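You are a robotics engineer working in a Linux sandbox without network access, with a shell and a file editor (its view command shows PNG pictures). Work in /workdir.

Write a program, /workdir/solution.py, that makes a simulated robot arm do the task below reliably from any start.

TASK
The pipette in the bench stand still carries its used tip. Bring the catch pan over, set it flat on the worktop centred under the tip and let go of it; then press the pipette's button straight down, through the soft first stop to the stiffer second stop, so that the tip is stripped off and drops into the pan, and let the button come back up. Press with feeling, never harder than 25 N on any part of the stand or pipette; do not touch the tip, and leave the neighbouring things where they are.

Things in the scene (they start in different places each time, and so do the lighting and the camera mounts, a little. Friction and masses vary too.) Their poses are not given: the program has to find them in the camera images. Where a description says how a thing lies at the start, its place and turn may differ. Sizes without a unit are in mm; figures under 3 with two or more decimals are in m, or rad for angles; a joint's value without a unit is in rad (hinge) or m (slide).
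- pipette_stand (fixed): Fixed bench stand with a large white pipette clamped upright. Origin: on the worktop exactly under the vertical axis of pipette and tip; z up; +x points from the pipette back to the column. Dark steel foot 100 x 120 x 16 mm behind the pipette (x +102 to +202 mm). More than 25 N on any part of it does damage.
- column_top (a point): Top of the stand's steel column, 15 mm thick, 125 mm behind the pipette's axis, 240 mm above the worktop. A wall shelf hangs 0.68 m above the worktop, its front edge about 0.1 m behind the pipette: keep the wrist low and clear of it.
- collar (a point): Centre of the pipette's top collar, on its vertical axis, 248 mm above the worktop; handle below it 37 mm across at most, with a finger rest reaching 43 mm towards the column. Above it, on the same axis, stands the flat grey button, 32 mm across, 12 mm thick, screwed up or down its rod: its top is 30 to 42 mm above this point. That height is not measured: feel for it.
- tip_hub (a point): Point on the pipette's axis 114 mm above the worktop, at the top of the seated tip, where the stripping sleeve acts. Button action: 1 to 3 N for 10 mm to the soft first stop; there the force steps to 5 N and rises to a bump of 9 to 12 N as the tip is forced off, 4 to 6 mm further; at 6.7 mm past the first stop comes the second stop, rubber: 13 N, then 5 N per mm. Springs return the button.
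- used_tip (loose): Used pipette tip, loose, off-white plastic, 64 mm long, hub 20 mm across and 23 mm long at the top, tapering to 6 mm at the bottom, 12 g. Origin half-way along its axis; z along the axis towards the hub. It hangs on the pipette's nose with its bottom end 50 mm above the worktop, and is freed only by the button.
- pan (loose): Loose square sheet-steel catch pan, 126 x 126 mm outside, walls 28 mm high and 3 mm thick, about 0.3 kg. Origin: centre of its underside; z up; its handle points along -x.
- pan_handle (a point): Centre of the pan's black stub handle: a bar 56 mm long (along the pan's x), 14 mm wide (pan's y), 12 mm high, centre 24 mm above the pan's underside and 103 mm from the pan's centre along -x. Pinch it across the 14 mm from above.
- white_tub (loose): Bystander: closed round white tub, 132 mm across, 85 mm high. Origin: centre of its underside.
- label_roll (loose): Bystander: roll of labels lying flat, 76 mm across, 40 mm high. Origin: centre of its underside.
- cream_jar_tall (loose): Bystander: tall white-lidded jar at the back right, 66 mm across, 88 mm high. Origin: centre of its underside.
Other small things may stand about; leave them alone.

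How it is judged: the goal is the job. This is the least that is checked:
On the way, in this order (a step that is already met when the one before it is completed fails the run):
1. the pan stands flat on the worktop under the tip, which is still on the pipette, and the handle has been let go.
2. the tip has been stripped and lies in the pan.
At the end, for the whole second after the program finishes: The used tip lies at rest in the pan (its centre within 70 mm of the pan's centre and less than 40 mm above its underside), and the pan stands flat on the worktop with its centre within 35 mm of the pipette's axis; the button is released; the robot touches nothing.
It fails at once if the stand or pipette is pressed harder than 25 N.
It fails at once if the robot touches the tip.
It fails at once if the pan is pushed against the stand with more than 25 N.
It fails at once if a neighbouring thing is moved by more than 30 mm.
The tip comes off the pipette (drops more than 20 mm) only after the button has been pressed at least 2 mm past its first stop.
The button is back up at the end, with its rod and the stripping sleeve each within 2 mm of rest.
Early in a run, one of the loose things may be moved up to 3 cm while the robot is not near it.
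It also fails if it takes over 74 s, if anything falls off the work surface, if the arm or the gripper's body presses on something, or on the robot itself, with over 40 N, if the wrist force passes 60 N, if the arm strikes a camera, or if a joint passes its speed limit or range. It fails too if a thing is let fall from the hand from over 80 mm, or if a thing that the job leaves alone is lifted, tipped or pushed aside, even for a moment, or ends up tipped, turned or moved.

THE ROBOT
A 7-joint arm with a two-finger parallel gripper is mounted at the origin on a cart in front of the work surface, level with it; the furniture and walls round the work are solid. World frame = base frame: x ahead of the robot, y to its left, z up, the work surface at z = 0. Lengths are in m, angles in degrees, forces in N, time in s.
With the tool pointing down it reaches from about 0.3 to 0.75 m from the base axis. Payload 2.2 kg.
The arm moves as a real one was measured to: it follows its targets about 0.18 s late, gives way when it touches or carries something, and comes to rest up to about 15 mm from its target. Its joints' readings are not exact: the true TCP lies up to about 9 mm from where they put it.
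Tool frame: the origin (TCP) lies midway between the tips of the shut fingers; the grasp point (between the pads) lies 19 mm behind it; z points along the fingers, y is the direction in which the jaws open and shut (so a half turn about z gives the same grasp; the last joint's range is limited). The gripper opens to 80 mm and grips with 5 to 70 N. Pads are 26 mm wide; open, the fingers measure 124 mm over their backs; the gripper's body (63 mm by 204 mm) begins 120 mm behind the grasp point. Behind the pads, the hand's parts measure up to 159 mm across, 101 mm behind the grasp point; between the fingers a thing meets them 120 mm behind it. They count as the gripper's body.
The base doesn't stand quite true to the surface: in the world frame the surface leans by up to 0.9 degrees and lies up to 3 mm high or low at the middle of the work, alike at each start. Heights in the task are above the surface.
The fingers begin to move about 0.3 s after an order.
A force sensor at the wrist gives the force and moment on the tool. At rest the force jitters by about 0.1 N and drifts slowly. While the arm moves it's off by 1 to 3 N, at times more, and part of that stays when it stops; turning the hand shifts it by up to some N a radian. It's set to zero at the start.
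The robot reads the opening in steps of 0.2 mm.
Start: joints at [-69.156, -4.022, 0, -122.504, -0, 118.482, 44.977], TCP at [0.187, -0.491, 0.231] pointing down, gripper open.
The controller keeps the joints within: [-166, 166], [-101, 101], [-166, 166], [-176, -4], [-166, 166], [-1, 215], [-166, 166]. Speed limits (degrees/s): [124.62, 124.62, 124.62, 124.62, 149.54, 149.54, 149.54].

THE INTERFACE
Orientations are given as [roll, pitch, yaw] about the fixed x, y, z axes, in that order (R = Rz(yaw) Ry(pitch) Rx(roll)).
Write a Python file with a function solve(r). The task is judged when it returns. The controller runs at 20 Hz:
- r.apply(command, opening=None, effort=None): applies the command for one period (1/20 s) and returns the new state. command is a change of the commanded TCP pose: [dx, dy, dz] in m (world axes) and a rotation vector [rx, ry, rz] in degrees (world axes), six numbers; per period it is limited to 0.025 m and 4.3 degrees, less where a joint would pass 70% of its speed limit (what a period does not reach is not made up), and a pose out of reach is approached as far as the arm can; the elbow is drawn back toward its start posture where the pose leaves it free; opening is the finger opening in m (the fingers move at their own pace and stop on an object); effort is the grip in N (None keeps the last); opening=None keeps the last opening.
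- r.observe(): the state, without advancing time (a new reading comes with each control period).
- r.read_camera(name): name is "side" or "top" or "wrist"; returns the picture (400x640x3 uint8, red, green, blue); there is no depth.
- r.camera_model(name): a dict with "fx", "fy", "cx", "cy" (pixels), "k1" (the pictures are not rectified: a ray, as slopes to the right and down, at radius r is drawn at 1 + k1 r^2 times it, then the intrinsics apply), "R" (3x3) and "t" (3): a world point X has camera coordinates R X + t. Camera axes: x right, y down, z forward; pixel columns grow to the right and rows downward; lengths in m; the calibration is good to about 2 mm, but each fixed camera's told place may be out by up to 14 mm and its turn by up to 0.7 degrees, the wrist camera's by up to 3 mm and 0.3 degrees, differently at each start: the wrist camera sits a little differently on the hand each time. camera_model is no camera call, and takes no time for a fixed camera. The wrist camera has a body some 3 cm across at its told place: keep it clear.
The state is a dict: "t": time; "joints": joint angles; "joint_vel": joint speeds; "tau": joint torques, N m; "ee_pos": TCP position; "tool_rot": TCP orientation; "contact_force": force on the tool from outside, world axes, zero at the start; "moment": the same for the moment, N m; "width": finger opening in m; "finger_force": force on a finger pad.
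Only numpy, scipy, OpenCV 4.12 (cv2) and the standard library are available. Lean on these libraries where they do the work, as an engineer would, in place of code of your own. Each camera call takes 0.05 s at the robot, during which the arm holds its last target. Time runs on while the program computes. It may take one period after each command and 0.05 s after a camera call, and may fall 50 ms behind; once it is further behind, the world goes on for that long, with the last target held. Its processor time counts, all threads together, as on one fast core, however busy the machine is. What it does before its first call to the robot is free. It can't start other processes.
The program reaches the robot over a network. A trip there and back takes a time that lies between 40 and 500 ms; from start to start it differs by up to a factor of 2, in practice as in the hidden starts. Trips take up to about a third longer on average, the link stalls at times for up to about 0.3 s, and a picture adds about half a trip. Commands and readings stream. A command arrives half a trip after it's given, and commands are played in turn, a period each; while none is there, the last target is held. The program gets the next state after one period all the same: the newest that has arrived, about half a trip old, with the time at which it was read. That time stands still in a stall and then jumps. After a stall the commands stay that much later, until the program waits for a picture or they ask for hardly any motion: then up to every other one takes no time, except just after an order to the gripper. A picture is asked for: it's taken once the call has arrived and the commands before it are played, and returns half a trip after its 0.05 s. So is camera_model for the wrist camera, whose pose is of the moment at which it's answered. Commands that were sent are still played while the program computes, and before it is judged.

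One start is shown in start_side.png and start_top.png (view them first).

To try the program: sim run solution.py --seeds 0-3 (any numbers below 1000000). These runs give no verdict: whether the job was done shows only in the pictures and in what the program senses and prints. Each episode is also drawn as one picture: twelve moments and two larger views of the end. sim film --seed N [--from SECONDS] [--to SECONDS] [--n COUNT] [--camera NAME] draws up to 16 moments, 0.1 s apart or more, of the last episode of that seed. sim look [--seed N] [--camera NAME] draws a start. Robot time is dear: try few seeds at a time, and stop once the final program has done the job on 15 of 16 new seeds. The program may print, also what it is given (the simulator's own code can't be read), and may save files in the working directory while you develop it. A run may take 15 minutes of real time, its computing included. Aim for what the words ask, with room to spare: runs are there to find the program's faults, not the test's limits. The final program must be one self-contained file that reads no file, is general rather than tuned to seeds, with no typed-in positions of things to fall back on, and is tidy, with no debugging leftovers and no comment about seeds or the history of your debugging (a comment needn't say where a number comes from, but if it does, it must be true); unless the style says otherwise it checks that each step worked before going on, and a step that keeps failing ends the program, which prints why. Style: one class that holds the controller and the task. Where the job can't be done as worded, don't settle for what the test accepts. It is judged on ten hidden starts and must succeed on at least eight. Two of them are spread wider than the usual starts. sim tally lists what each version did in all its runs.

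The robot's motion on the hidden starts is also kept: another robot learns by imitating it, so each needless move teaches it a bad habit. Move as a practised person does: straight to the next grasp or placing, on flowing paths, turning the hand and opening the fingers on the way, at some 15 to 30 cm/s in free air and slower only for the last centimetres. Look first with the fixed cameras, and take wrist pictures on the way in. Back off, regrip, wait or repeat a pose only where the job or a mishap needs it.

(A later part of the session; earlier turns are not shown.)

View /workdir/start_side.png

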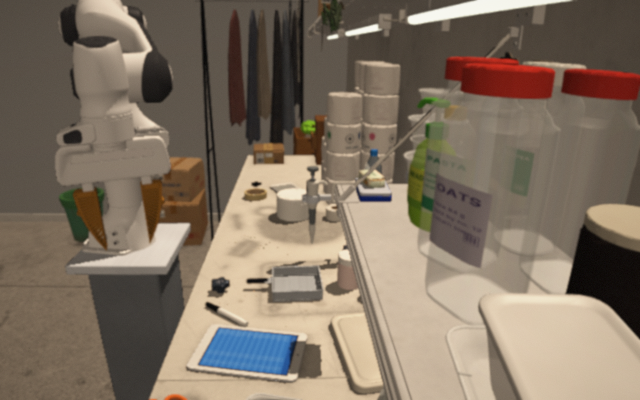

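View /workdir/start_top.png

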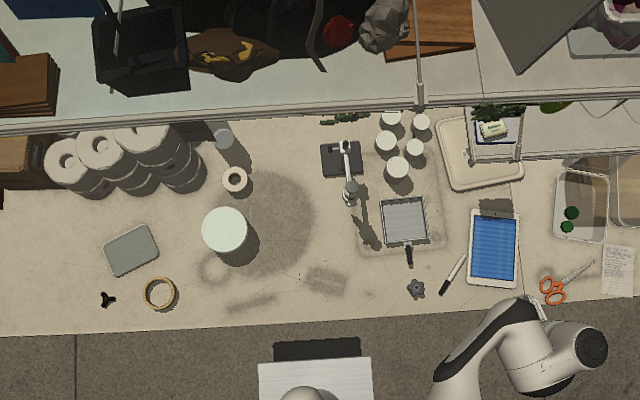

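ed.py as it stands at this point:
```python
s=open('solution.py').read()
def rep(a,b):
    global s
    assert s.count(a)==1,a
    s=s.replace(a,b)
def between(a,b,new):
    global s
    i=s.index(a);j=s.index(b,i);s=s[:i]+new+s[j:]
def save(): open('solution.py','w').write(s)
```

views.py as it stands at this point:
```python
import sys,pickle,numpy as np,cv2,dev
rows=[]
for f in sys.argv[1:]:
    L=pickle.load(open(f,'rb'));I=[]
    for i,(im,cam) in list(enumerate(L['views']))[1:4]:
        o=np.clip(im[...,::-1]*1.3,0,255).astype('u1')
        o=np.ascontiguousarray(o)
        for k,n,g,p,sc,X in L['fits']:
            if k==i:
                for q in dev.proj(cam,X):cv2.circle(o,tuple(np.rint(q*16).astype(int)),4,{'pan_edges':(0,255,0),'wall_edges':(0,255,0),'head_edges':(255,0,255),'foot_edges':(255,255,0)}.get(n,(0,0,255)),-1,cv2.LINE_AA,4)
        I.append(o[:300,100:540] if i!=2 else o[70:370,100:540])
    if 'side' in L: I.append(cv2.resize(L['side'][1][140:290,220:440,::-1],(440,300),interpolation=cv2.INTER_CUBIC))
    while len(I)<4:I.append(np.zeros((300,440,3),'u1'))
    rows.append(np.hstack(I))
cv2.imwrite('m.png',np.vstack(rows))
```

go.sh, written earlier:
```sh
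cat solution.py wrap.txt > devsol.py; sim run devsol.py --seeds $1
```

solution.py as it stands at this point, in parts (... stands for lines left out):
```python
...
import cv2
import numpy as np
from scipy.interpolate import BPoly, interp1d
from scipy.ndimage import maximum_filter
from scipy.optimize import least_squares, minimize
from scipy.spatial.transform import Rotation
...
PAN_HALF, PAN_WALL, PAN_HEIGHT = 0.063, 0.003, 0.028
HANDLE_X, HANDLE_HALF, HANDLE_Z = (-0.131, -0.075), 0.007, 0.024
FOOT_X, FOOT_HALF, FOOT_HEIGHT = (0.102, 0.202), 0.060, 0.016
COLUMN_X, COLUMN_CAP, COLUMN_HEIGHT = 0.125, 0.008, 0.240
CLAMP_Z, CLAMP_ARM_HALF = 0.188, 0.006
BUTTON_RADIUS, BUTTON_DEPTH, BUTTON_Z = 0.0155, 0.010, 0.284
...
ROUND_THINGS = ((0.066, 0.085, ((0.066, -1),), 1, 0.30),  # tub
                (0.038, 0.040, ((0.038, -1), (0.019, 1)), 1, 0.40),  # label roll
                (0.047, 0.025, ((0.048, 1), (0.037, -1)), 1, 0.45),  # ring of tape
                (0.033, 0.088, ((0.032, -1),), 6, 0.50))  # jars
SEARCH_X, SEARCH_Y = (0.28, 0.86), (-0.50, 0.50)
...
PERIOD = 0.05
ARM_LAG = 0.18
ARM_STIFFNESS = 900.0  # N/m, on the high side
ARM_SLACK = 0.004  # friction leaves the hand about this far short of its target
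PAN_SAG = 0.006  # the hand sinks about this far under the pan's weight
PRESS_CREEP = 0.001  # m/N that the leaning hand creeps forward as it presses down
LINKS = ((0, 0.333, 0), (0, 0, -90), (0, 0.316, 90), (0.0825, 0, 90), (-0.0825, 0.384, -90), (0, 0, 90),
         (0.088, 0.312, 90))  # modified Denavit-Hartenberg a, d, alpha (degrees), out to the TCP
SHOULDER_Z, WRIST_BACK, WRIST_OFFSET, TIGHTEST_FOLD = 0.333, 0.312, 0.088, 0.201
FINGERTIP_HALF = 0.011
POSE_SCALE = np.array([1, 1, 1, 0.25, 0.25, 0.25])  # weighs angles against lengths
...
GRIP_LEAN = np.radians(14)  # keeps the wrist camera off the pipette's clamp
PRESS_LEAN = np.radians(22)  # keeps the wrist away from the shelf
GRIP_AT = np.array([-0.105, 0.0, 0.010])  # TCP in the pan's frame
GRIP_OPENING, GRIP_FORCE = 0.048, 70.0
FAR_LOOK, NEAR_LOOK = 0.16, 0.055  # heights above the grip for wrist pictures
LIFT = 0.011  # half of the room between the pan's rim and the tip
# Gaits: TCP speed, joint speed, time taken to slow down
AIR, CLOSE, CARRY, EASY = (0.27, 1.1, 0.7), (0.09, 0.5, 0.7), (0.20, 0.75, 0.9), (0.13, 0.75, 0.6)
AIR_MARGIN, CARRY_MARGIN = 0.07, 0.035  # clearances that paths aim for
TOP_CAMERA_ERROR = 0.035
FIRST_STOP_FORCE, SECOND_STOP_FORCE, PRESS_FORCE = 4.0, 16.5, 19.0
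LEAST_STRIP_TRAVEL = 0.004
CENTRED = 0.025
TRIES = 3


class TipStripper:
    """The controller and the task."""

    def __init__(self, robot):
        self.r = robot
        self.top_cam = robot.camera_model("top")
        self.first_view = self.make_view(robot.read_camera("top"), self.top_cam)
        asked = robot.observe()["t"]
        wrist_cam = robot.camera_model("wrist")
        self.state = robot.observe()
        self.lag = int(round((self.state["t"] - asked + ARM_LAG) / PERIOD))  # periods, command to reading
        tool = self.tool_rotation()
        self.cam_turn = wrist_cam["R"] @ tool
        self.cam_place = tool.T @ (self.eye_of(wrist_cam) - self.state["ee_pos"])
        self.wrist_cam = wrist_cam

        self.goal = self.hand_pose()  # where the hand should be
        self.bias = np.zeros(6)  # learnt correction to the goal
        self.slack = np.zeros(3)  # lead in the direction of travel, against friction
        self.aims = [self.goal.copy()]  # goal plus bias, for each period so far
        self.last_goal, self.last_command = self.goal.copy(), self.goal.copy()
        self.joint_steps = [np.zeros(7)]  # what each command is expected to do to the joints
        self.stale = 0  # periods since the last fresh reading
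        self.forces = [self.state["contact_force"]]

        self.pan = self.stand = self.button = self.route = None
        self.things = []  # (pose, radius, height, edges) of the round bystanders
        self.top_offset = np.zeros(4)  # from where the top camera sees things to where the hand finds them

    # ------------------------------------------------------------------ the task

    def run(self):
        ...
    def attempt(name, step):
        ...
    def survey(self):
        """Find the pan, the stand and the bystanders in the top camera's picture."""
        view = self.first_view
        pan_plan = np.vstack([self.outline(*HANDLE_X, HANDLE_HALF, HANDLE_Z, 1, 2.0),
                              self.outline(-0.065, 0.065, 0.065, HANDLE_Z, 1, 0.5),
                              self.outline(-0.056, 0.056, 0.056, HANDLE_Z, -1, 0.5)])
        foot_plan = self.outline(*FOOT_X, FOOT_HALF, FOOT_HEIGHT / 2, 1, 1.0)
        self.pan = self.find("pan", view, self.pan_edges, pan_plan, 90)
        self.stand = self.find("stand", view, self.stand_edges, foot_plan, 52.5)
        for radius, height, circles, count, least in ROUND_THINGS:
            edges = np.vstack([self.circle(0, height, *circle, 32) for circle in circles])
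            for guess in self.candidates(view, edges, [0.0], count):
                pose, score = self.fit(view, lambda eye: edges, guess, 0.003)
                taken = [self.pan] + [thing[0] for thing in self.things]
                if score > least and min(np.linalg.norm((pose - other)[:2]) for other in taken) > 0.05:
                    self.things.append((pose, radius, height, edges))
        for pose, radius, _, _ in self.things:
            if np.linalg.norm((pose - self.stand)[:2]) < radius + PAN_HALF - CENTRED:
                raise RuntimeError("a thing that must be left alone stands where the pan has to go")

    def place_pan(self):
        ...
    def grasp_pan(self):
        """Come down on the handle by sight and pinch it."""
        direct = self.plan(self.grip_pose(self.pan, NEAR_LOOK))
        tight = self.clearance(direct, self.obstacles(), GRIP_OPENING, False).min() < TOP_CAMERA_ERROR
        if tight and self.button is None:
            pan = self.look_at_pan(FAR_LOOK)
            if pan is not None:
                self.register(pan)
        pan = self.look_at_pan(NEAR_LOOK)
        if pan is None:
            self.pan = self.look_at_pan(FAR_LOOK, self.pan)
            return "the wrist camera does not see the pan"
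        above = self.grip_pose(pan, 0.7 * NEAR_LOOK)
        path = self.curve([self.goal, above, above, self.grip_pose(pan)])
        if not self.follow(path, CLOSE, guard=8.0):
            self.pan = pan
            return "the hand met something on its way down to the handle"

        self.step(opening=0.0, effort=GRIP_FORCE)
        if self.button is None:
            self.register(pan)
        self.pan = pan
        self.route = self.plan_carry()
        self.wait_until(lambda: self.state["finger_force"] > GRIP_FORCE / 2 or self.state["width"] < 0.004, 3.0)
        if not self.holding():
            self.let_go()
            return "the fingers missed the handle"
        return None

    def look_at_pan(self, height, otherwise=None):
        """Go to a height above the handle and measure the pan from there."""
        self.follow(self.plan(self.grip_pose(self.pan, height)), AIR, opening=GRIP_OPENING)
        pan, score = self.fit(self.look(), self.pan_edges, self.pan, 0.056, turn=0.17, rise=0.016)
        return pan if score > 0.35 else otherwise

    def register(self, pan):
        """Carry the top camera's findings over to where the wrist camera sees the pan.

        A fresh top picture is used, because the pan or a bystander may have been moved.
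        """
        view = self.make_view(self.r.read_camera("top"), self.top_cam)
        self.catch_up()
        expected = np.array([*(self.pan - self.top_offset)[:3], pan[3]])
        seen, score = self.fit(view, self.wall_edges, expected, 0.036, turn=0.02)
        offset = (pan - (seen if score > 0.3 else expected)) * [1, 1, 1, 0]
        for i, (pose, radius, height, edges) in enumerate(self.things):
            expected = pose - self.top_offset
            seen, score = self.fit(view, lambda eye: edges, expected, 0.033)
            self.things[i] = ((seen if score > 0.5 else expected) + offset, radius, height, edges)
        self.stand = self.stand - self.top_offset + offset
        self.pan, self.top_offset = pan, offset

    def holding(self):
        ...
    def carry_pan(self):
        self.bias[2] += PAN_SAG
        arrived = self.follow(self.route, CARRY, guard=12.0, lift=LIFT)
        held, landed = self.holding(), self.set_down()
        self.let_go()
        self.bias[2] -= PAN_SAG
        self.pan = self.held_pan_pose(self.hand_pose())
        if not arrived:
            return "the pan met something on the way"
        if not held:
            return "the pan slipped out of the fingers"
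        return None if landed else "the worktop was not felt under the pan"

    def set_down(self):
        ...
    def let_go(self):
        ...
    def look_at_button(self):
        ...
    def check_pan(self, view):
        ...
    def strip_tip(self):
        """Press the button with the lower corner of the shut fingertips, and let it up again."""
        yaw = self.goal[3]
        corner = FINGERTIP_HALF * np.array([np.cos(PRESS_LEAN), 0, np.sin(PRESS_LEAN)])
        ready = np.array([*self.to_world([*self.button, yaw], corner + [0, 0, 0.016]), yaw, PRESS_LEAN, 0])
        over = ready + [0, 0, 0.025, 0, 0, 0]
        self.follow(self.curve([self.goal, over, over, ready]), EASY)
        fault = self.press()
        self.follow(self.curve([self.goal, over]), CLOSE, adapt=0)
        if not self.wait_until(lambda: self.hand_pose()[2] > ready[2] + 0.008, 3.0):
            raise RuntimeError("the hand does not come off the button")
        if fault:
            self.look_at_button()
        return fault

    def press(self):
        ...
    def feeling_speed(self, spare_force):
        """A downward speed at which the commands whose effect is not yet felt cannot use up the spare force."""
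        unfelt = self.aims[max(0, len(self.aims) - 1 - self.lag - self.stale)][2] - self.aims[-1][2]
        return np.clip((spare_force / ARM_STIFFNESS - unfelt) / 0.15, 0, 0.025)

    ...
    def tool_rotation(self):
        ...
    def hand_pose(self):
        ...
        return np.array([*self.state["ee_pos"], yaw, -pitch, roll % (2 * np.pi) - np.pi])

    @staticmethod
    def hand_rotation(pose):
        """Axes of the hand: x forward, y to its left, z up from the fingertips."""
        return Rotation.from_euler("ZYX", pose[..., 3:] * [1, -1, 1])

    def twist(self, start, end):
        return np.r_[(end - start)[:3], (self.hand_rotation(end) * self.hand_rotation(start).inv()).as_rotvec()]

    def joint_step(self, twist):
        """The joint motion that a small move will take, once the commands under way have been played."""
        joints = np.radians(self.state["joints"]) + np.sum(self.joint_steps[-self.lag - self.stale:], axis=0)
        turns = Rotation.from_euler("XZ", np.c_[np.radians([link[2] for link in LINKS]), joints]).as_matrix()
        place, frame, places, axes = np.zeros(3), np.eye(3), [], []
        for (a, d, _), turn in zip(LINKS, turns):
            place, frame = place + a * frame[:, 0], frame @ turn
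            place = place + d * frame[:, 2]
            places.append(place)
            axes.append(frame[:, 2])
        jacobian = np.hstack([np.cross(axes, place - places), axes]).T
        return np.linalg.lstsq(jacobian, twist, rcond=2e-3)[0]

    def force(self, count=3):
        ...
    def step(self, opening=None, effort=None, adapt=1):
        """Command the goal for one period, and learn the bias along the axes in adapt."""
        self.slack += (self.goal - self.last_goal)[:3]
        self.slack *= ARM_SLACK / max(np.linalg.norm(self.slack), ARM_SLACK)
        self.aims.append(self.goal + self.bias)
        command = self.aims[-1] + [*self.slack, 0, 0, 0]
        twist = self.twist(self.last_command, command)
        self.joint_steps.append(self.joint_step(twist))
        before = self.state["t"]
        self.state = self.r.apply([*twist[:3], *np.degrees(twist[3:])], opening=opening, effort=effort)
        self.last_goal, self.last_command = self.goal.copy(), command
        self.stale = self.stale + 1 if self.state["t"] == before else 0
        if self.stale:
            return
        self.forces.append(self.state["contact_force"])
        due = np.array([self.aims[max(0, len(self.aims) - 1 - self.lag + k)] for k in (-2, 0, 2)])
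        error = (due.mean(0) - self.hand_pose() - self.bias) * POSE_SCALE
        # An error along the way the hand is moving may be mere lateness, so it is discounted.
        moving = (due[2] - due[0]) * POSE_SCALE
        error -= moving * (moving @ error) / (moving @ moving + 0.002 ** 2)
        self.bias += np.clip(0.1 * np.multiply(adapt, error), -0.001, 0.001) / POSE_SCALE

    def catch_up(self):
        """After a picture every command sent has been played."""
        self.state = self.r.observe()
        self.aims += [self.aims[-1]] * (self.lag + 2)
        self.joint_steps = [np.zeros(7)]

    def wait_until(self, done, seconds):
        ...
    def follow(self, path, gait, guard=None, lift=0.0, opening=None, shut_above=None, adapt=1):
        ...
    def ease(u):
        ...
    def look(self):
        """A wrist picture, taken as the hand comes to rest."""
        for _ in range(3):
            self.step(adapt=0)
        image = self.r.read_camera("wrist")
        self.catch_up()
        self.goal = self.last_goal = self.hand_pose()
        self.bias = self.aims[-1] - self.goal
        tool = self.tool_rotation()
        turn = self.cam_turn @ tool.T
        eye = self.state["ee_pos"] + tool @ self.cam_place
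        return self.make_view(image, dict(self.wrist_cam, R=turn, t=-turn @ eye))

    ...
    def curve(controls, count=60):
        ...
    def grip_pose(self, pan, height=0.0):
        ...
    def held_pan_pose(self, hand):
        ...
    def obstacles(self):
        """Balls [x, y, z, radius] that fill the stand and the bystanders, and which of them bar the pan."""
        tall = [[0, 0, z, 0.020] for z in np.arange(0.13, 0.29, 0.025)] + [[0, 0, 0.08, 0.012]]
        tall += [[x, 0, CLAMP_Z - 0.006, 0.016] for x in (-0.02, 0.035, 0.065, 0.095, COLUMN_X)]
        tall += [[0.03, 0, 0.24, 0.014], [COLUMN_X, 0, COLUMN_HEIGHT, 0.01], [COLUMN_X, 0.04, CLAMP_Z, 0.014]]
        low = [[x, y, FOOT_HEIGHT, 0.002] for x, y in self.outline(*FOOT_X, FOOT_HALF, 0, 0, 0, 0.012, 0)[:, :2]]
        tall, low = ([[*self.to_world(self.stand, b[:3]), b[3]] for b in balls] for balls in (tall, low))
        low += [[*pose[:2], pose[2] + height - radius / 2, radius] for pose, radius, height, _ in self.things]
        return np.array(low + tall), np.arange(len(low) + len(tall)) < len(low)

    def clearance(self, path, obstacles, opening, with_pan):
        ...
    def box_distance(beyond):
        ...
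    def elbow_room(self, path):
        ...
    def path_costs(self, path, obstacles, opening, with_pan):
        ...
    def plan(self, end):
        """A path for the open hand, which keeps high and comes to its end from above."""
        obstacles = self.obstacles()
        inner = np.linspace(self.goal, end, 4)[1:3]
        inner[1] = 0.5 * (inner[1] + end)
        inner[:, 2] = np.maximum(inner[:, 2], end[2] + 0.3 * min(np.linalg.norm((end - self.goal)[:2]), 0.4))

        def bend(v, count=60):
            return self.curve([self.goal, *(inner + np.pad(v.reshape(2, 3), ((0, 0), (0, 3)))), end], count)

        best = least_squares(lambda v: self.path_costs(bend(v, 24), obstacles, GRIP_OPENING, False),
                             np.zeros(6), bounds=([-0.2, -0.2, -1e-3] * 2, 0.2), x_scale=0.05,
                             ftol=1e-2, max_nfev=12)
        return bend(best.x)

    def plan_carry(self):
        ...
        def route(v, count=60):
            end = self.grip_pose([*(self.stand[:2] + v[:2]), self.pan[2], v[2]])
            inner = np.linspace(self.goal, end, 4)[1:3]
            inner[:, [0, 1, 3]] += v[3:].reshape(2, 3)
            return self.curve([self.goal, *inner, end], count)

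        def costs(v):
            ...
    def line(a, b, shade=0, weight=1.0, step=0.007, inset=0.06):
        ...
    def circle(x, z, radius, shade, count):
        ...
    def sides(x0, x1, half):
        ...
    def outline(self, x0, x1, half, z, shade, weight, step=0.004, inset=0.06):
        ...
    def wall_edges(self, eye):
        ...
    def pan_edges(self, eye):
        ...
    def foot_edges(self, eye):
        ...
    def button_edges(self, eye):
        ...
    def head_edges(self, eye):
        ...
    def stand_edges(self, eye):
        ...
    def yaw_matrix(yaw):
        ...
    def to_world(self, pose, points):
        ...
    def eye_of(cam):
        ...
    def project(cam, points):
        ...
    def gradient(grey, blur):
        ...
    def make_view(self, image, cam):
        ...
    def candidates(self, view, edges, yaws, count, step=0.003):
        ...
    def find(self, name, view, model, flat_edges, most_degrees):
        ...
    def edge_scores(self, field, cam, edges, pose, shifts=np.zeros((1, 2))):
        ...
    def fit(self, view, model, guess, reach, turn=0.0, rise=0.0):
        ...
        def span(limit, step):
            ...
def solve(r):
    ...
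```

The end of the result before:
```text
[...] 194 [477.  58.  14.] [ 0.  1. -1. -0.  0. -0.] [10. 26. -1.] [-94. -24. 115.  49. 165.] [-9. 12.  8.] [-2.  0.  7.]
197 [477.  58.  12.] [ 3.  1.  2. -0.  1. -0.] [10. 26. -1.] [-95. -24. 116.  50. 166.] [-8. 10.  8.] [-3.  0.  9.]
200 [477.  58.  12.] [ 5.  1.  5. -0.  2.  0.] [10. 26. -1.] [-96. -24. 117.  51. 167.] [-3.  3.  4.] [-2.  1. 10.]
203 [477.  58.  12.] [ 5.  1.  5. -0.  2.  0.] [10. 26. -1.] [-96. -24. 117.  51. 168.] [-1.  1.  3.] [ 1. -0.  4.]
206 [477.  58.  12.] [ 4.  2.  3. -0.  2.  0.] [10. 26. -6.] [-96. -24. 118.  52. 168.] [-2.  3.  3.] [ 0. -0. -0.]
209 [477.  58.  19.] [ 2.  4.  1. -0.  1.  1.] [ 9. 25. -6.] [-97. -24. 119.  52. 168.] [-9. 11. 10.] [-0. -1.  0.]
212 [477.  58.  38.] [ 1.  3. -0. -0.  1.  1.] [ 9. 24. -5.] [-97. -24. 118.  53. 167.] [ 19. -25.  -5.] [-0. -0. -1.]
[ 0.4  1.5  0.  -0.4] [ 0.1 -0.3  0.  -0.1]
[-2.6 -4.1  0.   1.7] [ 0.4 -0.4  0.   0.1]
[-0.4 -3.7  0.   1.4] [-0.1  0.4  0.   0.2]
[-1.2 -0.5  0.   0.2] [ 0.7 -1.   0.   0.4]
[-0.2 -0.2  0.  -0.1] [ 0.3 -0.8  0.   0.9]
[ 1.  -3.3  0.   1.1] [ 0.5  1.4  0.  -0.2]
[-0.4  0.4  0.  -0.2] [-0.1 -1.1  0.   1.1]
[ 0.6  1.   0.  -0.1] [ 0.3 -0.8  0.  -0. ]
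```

```bash
cd /workdir; python3 - <<'E'
from ed import *
rep('''        self.stale = 0  # periods since the last fresh reading
''','''        self.stale = 0  # periods since the last fresh reading
        self.backlog = 0  # periods by which a stall has left the commands late
''')
rep('''        if self.stale:
            return
''','''        resting = np.abs(twist * POSE_SCALE).max() < 1e-4
        self.backlog = max(self.backlog - 0.5 * resting, self.stale)
        if self.stale:
            return
''')
rep('due = np.array([self.aims[max(0, len(self.aims) - 1 - self.lag + k)] for k in (-2, 0, 2)])','due = np.array([self.past_aim(self.delay() + k) for k in (2, 0, -2)])')
rep('self.aims[max(0, len(self.aims) - 1 - self.lag - self.stale)][2] - self.aims[-1][2]','self.past_aim(self.delay())[2] - self.aims[-1][2]')
rep('self.joint_steps[-self.lag - self.stale:]','self.joint_steps[-self.delay():]')
rep('''    def twist(self''','''    def delay(self):
        """How many of the latest commands do not yet show in the readings."""
        return self.lag + self.stale + int(self.backlog)

    def past_aim(self, periods):
        return self.aims[max(0, len(self.aims) - 1 - periods)]

    def twist(self''')
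rep('''        self.joint_steps = [np.zeros(7)]

''','''        self.joint_steps, self.stale, self.backlog = [np.zeros(7)], 0, 0

    def anchor(self):
        """Make the place where the hand has come to rest its goal, without changing the command."""
        self.goal, self.last_goal = self.hand_pose(), self.hand_pose()
        self.bias = self.aims[-1] - self.goal

''')
rep('''        self.goal = self.last_goal = self.hand_pose()
        self.bias = self.aims[-1] - self.goal
        tool''','''        self.anchor()
        tool''')
rep('''        self.route = self.plan_carry()
''','')
rep('self.button = self.route = None','self.button = None')
rep('''        self.bias[2] += PAN_SAG
        arrived = self.follow(self.route,''','''        self.anchor()
        route = self.plan_carry()
        self.bias[2] += PAN_SAG
        arrived = self.follow(route,''')
rep('''            inner = np.linspace(self.goal, end, 4)[1:3]
            inner[:, [0, 1, 3]]''','''            end[[2, 4, 5]] = self.goal[[2, 4, 5]]
            inner = np.linspace(self.goal, end, 4)[1:3]
            inner[:, [0, 1, 3]]''')
rep('(0.27, 1.1, 0.7)','(0.27, 0.95, 0.7)')
rep('self.pan, 0.056,','self.pan, 0.063,')
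rep('CENTRED = 0.025','CENTRED = 0.028')
rep('corner + [0, 0, 0.016]), yaw','corner + PRESS_FROM), yaw')
rep('''LEAST_STRIP_TRAVEL = 0.004''','''LEAST_STRIP_TRAVEL = 0.004
PRESS_FROM = np.array([-0.005, 0.0, 0.016])  # from the button's top; short of centre, as the fingers creep forward''')
rep('self.things = []  # (pose, radius, height, edges) of the round bystanders','self.things = []  # the round bystanders')
rep('[thing[0] for thing in self.things]','[thing["pose"] for thing in self.things]')
rep('self.things.append((pose, radius, height, edges))','self.things.append(dict(pose=pose, radius=radius, height=height, edges=edges, score=score))')
rep('''        for pose, radius, _, _ in self.things:
            if np.linalg.norm((pose - self.stand)[:2]) < radius +''','''        for thing in self.things:
            if np.linalg.norm((thing["pose"] - self.stand)[:2]) < thing["radius"] +''')
between('        for i, (pose, radius, height, edges) in','        self.stand = self.stand - self.top_offset','''        for thing in self.things:
            expected = thing["pose"] - self.top_offset
            seen, score = self.fit(view, lambda eye: thing["edges"], expected, 0.033)
            thing["pose"] = (seen if score > 0.8 * thing["score"] else expected) + offset
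''')
rep('''        low += [[*pose[:2], pose[2] + height - radius / 2, radius] for pose, radius, height, _ in self.things]
''','''        for thing in self.things:
            low.append([*thing["pose"][:3] + [0, 0, thing["height"] - thing["radius"] / 2], thing["radius"]])
''')
save()
E
sed -i "s/and (model.__name__ != '<lambda>' or len(e) == 48)/and model.__name__ not in ('<lambda>','button_edges')/" wrap.txt
mv logs/* old/; bash go.sh 2,16,41,59,64,65;  python3 views.py $(ls logs/*)
```

View /workdir/m.png

```text
seed 2: ran (21.72 s, 0.75 s of it while the program computed)
  peaks (forces smoothed over 0.04 s; joint_speed as a share of its limit): {'wrist_N': 17.09, 'joint_speed': 0.64}
  printed:
    lag 4
      fit 1 pan_edges [ 649.6 -188.1    5.7  -12. ] d [5.4 2.7 5.7 1.3] 0.73
      fit 2 wall_edges [ 655.5 -194.9    0.   -14.2] d [11.3 -4.   0.  -2.1] 0.61
      fit 3 pan_edges [ 648.1 -185.6    5.5  -12.2] d [-1.5  2.5 -0.2 -0.1] 0.65
      fit 4 wall_edges [ 655.4 -195.5    0.   -13.5] d [-0.1 -0.6  0.  -1.3] 0.64
      grasp_pan t 7.3 None [ 542.3 -163.1   14.8  -12.1   14.    -0.2] w 11.0 [-0.1  0.6  0.3]
      set_down t 10.9 True [392.9 -21.5  13.2   6.2  15.5  -0.1] w 11.0 [-1.1  0.4  1.1]
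      let_go t 11.4 None [397.5 -22.6  12.6   6.6  15.9  -0.3] w 22.8 [-0.1  0.3  0.3]
      fit 5 head_edges [492.4 -22.1   5.5  -5.3] d [ -6.3 -15.5   0.    0.4] 0.52
      fit 5 foot_edges [493.3 -29.3   5.5  -4.8] d [ 0.9 -7.2  0.   0.5] 0.62
      fit 5 wall_edges [499.9 -22.8   9.9   6.8] d [-2.8 -5.   4.4  0.3] 0.47
      press t 18.4 None [504.9 -22.6 277.9   5.9  24.6   0.1] w 0.4 [-3.1  1.4 16.7]
    logs/223664400.pkl
seed 16: ran (22.17 s, 0.62 s of it while the program computed)
  peaks (forces smoothed over 0.04 s; joint_speed as a share of its limit): {'wrist_N': 17.63, 'joint_speed': 0.58}
  printed:
    lag 5
      fit 1 pan_edges [492.2 195.9   2.6  13.9] d [5.3 1.7 2.6 1.7] 0.55
      fit 2 wall_edges [480.3 177.1   0.   12. ] d [ -6.6 -17.1   0.   -2. ] 0.64
      grasp_pan t 7.8 None [390.1 171.5  12.4  13.7  13.9   0.3] w 11.0 [0.8 0.4 0.3]
      set_down t 11.2 True [348.8  13.   12.2 -32.6  15.9  -1.2] w 11.0 [-0.3 -0.1 -0.1]
      let_go t 11.7 None [355.5  12.7  11.6 -33.   16.5  -0.9] w 21.1 [0.5 0.2 0.2]
      fit 3 head_edges [433.  -63.6   2.6 -19.3] d [  0.1 -13.2   0.    1.1] 0.44
      fit 3 foot_edges [435.8 -72.5   2.6 -17. ] d [ 2.9 -8.9  0.   2.3] 0.67
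      fit 3 wall_edges [438.6 -55.8  11.2 -34.4] d [-7.9 -2.5  8.6 -1.4] 0.56
      press t 18.9 None [442.  -64.6 272.4 -27.7  24.5  -0.2] w 0.4 [-3.4 -0.  17.2]
    logs/223664733.pkl
seed 41: ran (22.36 s, 0.73 s of it while the program computed)
  peaks (forces smoothed over 0.04 s; joint_speed as a share of its limit): {'wrist_N': 17.16, 'joint_speed': 0.37}
  printed:
    lag 4
      fit 1 pan_edges [655.6 149.3   6.5  17.7] d [ 34.7 -10.2   6.5   1.5] 0.71
      fit 2 wall_edges [635.5 155.2   0.   15.7] d [14.5 -4.3  0.  -2. ] 0.66
      fit 3 pan_edges [654.2 150.8   4.4  17.8] d [-1.4  1.5 -2.1  0.1] 0.62
      fit 4 wall_edges [635.1 155.2   0.   15.8] d [-0.4 -0.1  0.  -2. ] 0.68
      grasp_pan t 8.5 None [553.4 119.3  11.1  18.   14.    0.1] w 11.0 [-0.1 -0.3 -0.1]
      set_down t 11.7 True [477.9  14.8  11.3  -6.5  14.7   0.2] w 11.0 [-1.3 -0.5  0.7]
      let_go t 12.3 None [481.1  14.8  10.7  -6.6  15.4   0.4] w 22.8 [ 0.  -0.5 -0. ]
      fit 5 head_edges [584.3  -4.9   4.4   5. ] d [ 0.1 -4.2  0.   0.2] 0.56
      fit 5 foot_edges [584.9 -11.8   4.4   5.8] d [ 0.6 -6.9  0.   0.8] 0.71
      fit 5 wall_edges [584.7 -10.6   6.4  -6.8] d [-1.4 -6.4  2.  -0.2] 0.46
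      press t 19.1 None [593.9  -3.7 271.2  -6.1  24.8   0.3] w 0.4 [-2.9 -0.8 16.5]
    logs/223663495.pkl
seed 59: ran (22.96 s, 0.81 s of it while the program computed)
  peaks (forces smoothed over 0.04 s; joint_speed as a share of its limit): {'wrist_N': 17.48, 'joint_speed': 0.46}
  printed:
    lag 5
      fit 1 pan_edges [671.4 139.    4.6 -10.2] d [26.9 21.7  4.6  1.8] 0.75
      fit 2 wall_edges [657.4 125.    0.  -12.2] d [12.9  7.6  0.  -2.1] 0.68
      fit 3 pan_edges [670.4 144.1   1.8  -9.8] d [-1.   5.1 -2.8  0.3] 0.6
      fit 4 wall_edges [657.3 124.9   0.  -12.1] d [-0.1 -0.   0.  -2.2] 0.69
      grasp_pan t 8.6 None [566.3 160.2  12.3  -9.3  14.3  -0.4] w 11.0 [-1.2  0.4 -0.6]
      set_down t 12.3 True [346.9  72.6  11.6 -28.4  15.2   0.6] w 11.0 [-1.3  0.3  1.1]
      let_go t 12.8 None [352.4  73.   10.3 -28.5  15.5   0.8] w 24.3 [-0.5 -0.  -0. ]
      fit 5 head_edges [447.6   9.6   1.8 -13.4] d [  1.1 -13.2   0.    1.7] 0.48
      fit 5 foot_edges [451.9   2.5   1.8 -12. ] d [ 4.3 -7.1  0.   1.3] 0.69
      fit 5 wall_edges [449.3  10.7   4.3 -29.6] d [ 0.2 -5.2  2.5 -1.1] 0.51
      press t 19.6 None [456.6  11.6 270.1 -27.4  23.9   0.2] w 0.4 [-4.5 -1.  16.8]
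    logs/223666764.pkl
seed 64: ran (22.72 s, 0.8 s of it while the program computed)
  peaks (forces smoothed over 0.04 s; joint_speed as a share of its limit): {'wrist_N': 17.02, 'joint_speed': 0.48}
  printed:
    lag 5
      fit 1 pan_edges [659.8  73.7   3.6  -6.2] d [ 16.9 -22.3   3.6   1.9] 0.71
      fit 2 wall_edges [658.5  80.1   0.   -8.1] d [ 15.7 -15.9   0.   -1.8] 0.72
      fit 3 pan_edges [656.3  75.    0.4  -6.1] d [-3.5  1.2 -3.3  0.2] 0.7
      fit 4 wall_edges [658.5  80.2   0.   -8.2] d [-0.1  0.1  0.  -2.1] 0.73
      grasp_pan t 8.4 None [546.4  84.9  10.5  -5.   14.1  -0.4] w 11.0 [-0.2 -0.  -0.6]
      set_down t 12.0 True [377.2   7.3   9.3 -24.6  15.5   0.4] w 11.0 [-0.8 -0.   0.5]
      let_go t 12.5 None [380.7   7.3   8.8 -24.7  15.8   0.5] w 21.9 [-0.3 -0.2 -0.2]
      fit 5 head_edges [475.8 -45.6   0.4 -10.4] d [ 0.3 -8.1  0.   1. ] 0.47
      fit 5 foot_edges [479.4 -52.9   0.4  -9.3] d [ 3.6 -7.2  0.   1.1] 0.67
      fit 5 wall_edges [481.8 -49.3   9.7 -25.3] d [ 2.  -5.6  9.4 -0.7] 0.5
      press t 19.5 None [485.3 -44.  267.8 -23.8  24.2   0.4] w 0.4 [-3.7 -0.6 15.8]
    logs/223694831.pkl
seed 65: ran (20.07 s, 0.66 s of it while the program computed)
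  peaks (forces smoothed over 0.04 s; joint_speed as a share of its limit): {'wrist_N': 16.91, 'joint_speed': 0.38}
  printed:
    lag 5
      fit 1 pan_edges [ 653.7 -103.2    6.6   -3.8] d [19.2  8.9  6.6  2. ] 0.52
      fit 2 wall_edges [ 652.8 -102.1    0.    -6.4] d [18.3 10.   0.  -2.6] 0.68
      grasp_pan t 6.1 None [548.7 -97.4  15.4  -3.8  13.9  -0. ] w 11.0 [ 0.4 -0.7 -0. ]
      set_down t 9.4 True [463.5  62.6  14.5  16.1  14.8  -0.8] w 11.0 [-0.1 -1.1  0.4]
      let_go t 9.9 None [465.5  64.   14.5  16.   15.3  -0.9] w 21.1 [ 0.4 -1.   0.3]
      fit 3 head_edges [558.8  97.1   6.6   2.1] d [-4.  -4.4  0.   0.4] 0.6
      fit 3 foot_edges [562.7  91.6   6.6   2.5] d [ 3.9 -5.5  0.   0.4] 0.64
      fit 3 wall_edges [563.3  82.9  16.2  14.9] d [-7.1 -4.5  9.6 -1.1] 0.39
      press t 16.8 None [568.8 101.4 271.8  15.8  24.9   0.3] w 0.4 [-2.4  0.1 16.7]
    logs/223694375.pkl
seed 2 drawn, picture: /workdir/pics/film_17_2.png
seed 16 drawn, picture: /workdir/pics/film_17_16.png
seed 41 drawn, picture: /workdir/pics/film_17_41.png
seed 59 drawn, picture: /workdir/pics/film_17_59.png
seed 64 drawn, picture: /workdir/pics/film_17_64.png
seed 65 drawn, picture: /workdir/pics/film_17_65.png
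6 run
```

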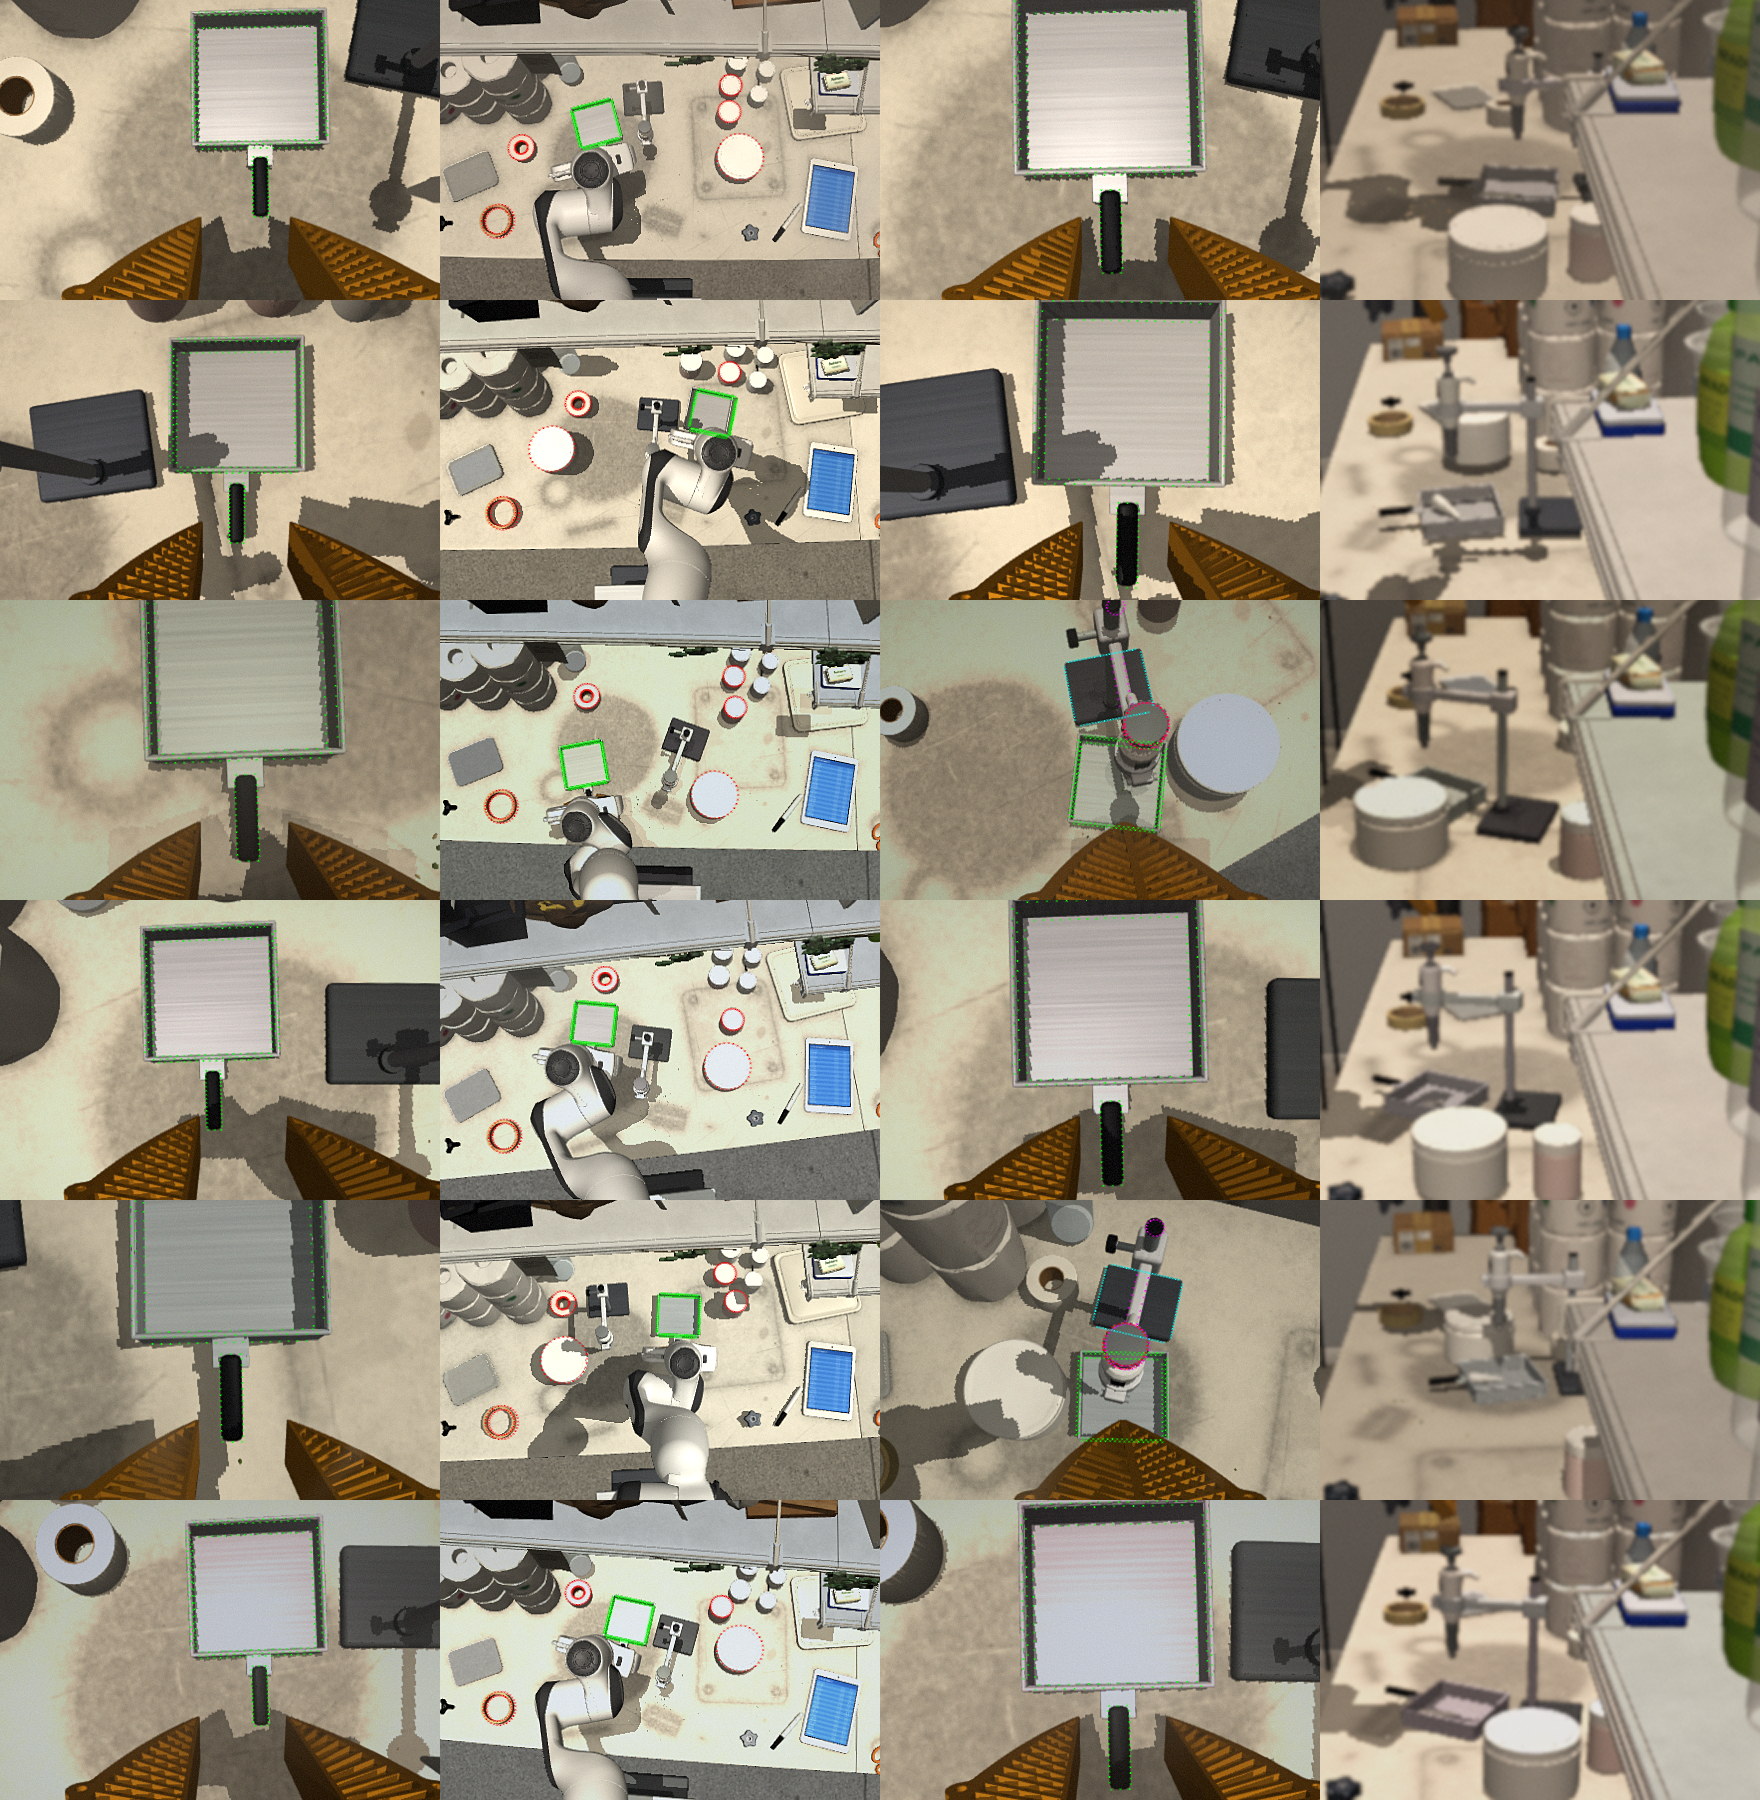

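```bash
cd /workdir; cat > chk.py <<'E'
import pickle,numpy as np,glob
np.set_printoptions(precision=1,suppress=True,linewidth=220)
for f in sorted(glob.glob('logs/*')):
    L=pickle.load(open(f,'rb'));F=np.array([s['contact_force'] for s,*_ in L['steps']]);H=np.array([h for *_,h in L['steps']]);M={n:(a,b) for n,a,b in L['marks']}
    g=M['grasp_pan'][1];d=M['set_down'][0];p=M['press'];sm=np.array([np.median(F[max(i-1,0):i+2],0) for i in range(len(F))])
    print(f,'appr |F| %.1f'%np.linalg.norm(sm[:g],axis=1).max(),'carry Fxy %.1f'%np.linalg.norm(sm[g:d,:2],axis=1).max(),'Fz',sm[g+6:d:8,2],'lift',(H[g+6:d+5:6,2]-H[g,2])*1e3,'setdown Fz %.1f'%sm[d:M['let_go'][1],2].max(),'rise %.1f'%np.linalg.norm(sm[M['let_go'][1]+4:p[0]],axis=1).max())
    print('    press Fz',sm[p[0]:p[1]+6:4,2],'\n    z',H[p[0]:p[1]+6:4,2]*1e3)
E
python3 chk.py; sim film --seed 2 --from 17.3 --to 21.7 --n 16 --camera side; cp $(ls -t pics/*|head -1) f.png; python3 -c "
import cv2;print(cv2.imread('f.png').shape)"; sim film --seed 2 --from 20 --to 21.7 --n 2 --camera side;  python3 -c "
import cv2;print(cv2.imread('$(ls -t pics/*|head -1)').shape)"; ls -t pics | head -3
```

View /workdir/f.png

```text
logs/223663495.pkl appr |F| 2.6 carry Fxy 1.9 Fz [-2.4 -3.3 -3.5 -3.2 -4. ] lift [ 1.4  8.5  4.5  6.6  9.1 10.2 10.4] setdown Fz 2.0 rise 2.2
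    press Fz [-0.6  0.   0.2  0.3  0.3  1.7  1.7  2.4  3.   5.2  7.5 10.9 11.2 13.3 14.4 15.5 16.4 16.9 15.6] 
    z [305.5 303.9 302.8 298.8 294.3 290.4 287.7 284.4 281.  279.5 277.3 276.3 272.4 272.3 271.9 271.5 271.3 271.2 271.6]
logs/223664400.pkl appr |F| 2.5 carry Fxy 1.6 Fz [-2.9 -2.4 -2.9 -3.  -2.4 -3. ] lift [ 1.8 10.   4.6  6.2  7.8 11.  13.2 13.6] setdown Fz 2.6 rise 1.4
    press Fz [-0.   0.5  0.5  0.4  1.6  2.2  2.5  5.   5.9  9.2  9.7 12.7 13.3 15.5 16.1 16.7 16.9] 
    z [306.1 305.9 305.  300.5 296.3 293.5 290.1 286.9 285.3 283.6 282.2 279.1 278.8 278.2 278.1 277.9 277.8]
logs/223664733.pkl appr |F| 1.8 carry Fxy 1.9 Fz [-1.3 -2.7 -2.9 -3.5 -3.6 -3.8] lift [ 1.7  8.1  5.1  6.2  7.   8.   9.3 10.7] setdown Fz 1.8 rise 1.8
    press Fz [ 0.1  0.3  0.4  0.4  0.4  2.   2.5  2.8  5.7  6.3  9.6 10.2 12.9 13.9 16.1 16.6 17.  17.4 16.6] 
    z [306.2 305.6 304.8 299.9 294.6 291.  287.9 284.2 281.4 279.6 278.  275.9 273.9 273.5 272.8 272.7 272.5 272.4 272.6]
logs/223666764.pkl appr |F| 2.3 carry Fxy 2.0 Fz [-2.2 -1.8 -2.6 -2.4 -2.7 -2.5] lift [ 1.1 11.3  5.6  5.8  8.2  9.9 12.4 13.4 13. ] setdown Fz 3.0 rise 1.7
    press Fz [-0.6 -0.1  0.1  0.   0.   1.6  1.7  2.5  5.   5.4  9.1  9.2 11.5 12.8 14.6 16.4 16.9 16.6] 
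    z [307.7 304.8 303.3 298.4 293.1 289.3 286.4 282.6 279.5 277.7 276.2 274.7 271.8 271.6 270.8 270.3 270.1 270.2]
logs/223694375.pkl appr |F| 1.4 carry Fxy 2.0 Fz [-2.4 -3.4 -3.1 -3.4 -3.4] lift [ 1.2  7.1  4.1  6.5  8.3 10.5 11.3] setdown Fz 1.3 rise 1.7
    press Fz [-0.8  0.1  0.  -0.1  0.2  0.8  1.7  2.   2.6  5.2  6.1  9.9  8.3 12.4 13.7 15.1 15.6 16.4 16.8 15.9] 
    z [308.3 305.8 305.2 301.5 296.7 291.7 289.3 286.1 282.8 280.5 278.5 277.1 274.1 273.  272.7 272.2 272.1 271.8 271.7 272.1]
logs/223694831.pkl appr |F| 2.4 carry Fxy 1.6 Fz [-3.  -2.8 -2.9 -3.4 -3.3 -3.5] lift [ 1.9  9.6  4.3  6.2  7.8 10.9 12.8 13. ] setdown Fz 1.8 rise 1.7
    press Fz [-1.  -0.5 -0.4 -0.4 -0.3  1.4  1.3  2.   4.3  5.2  8.7  9.4 11.4 11.8 13.9 15.6 15.8 16.1] 
    z [303.3 302.2 301.  295.8 290.5 286.8 284.  280.5 277.  275.4 273.6 272.5 269.2 269.1 268.4 267.9 267.8 267.7]
picture: /workdir/pics/part_1_2.png
(900, 1200, 3)
picture: /workdir/pics/part_2_2.png
(450, 1200, 3)
part_2_2.png
part_1_2.png
film_17_65.png
```

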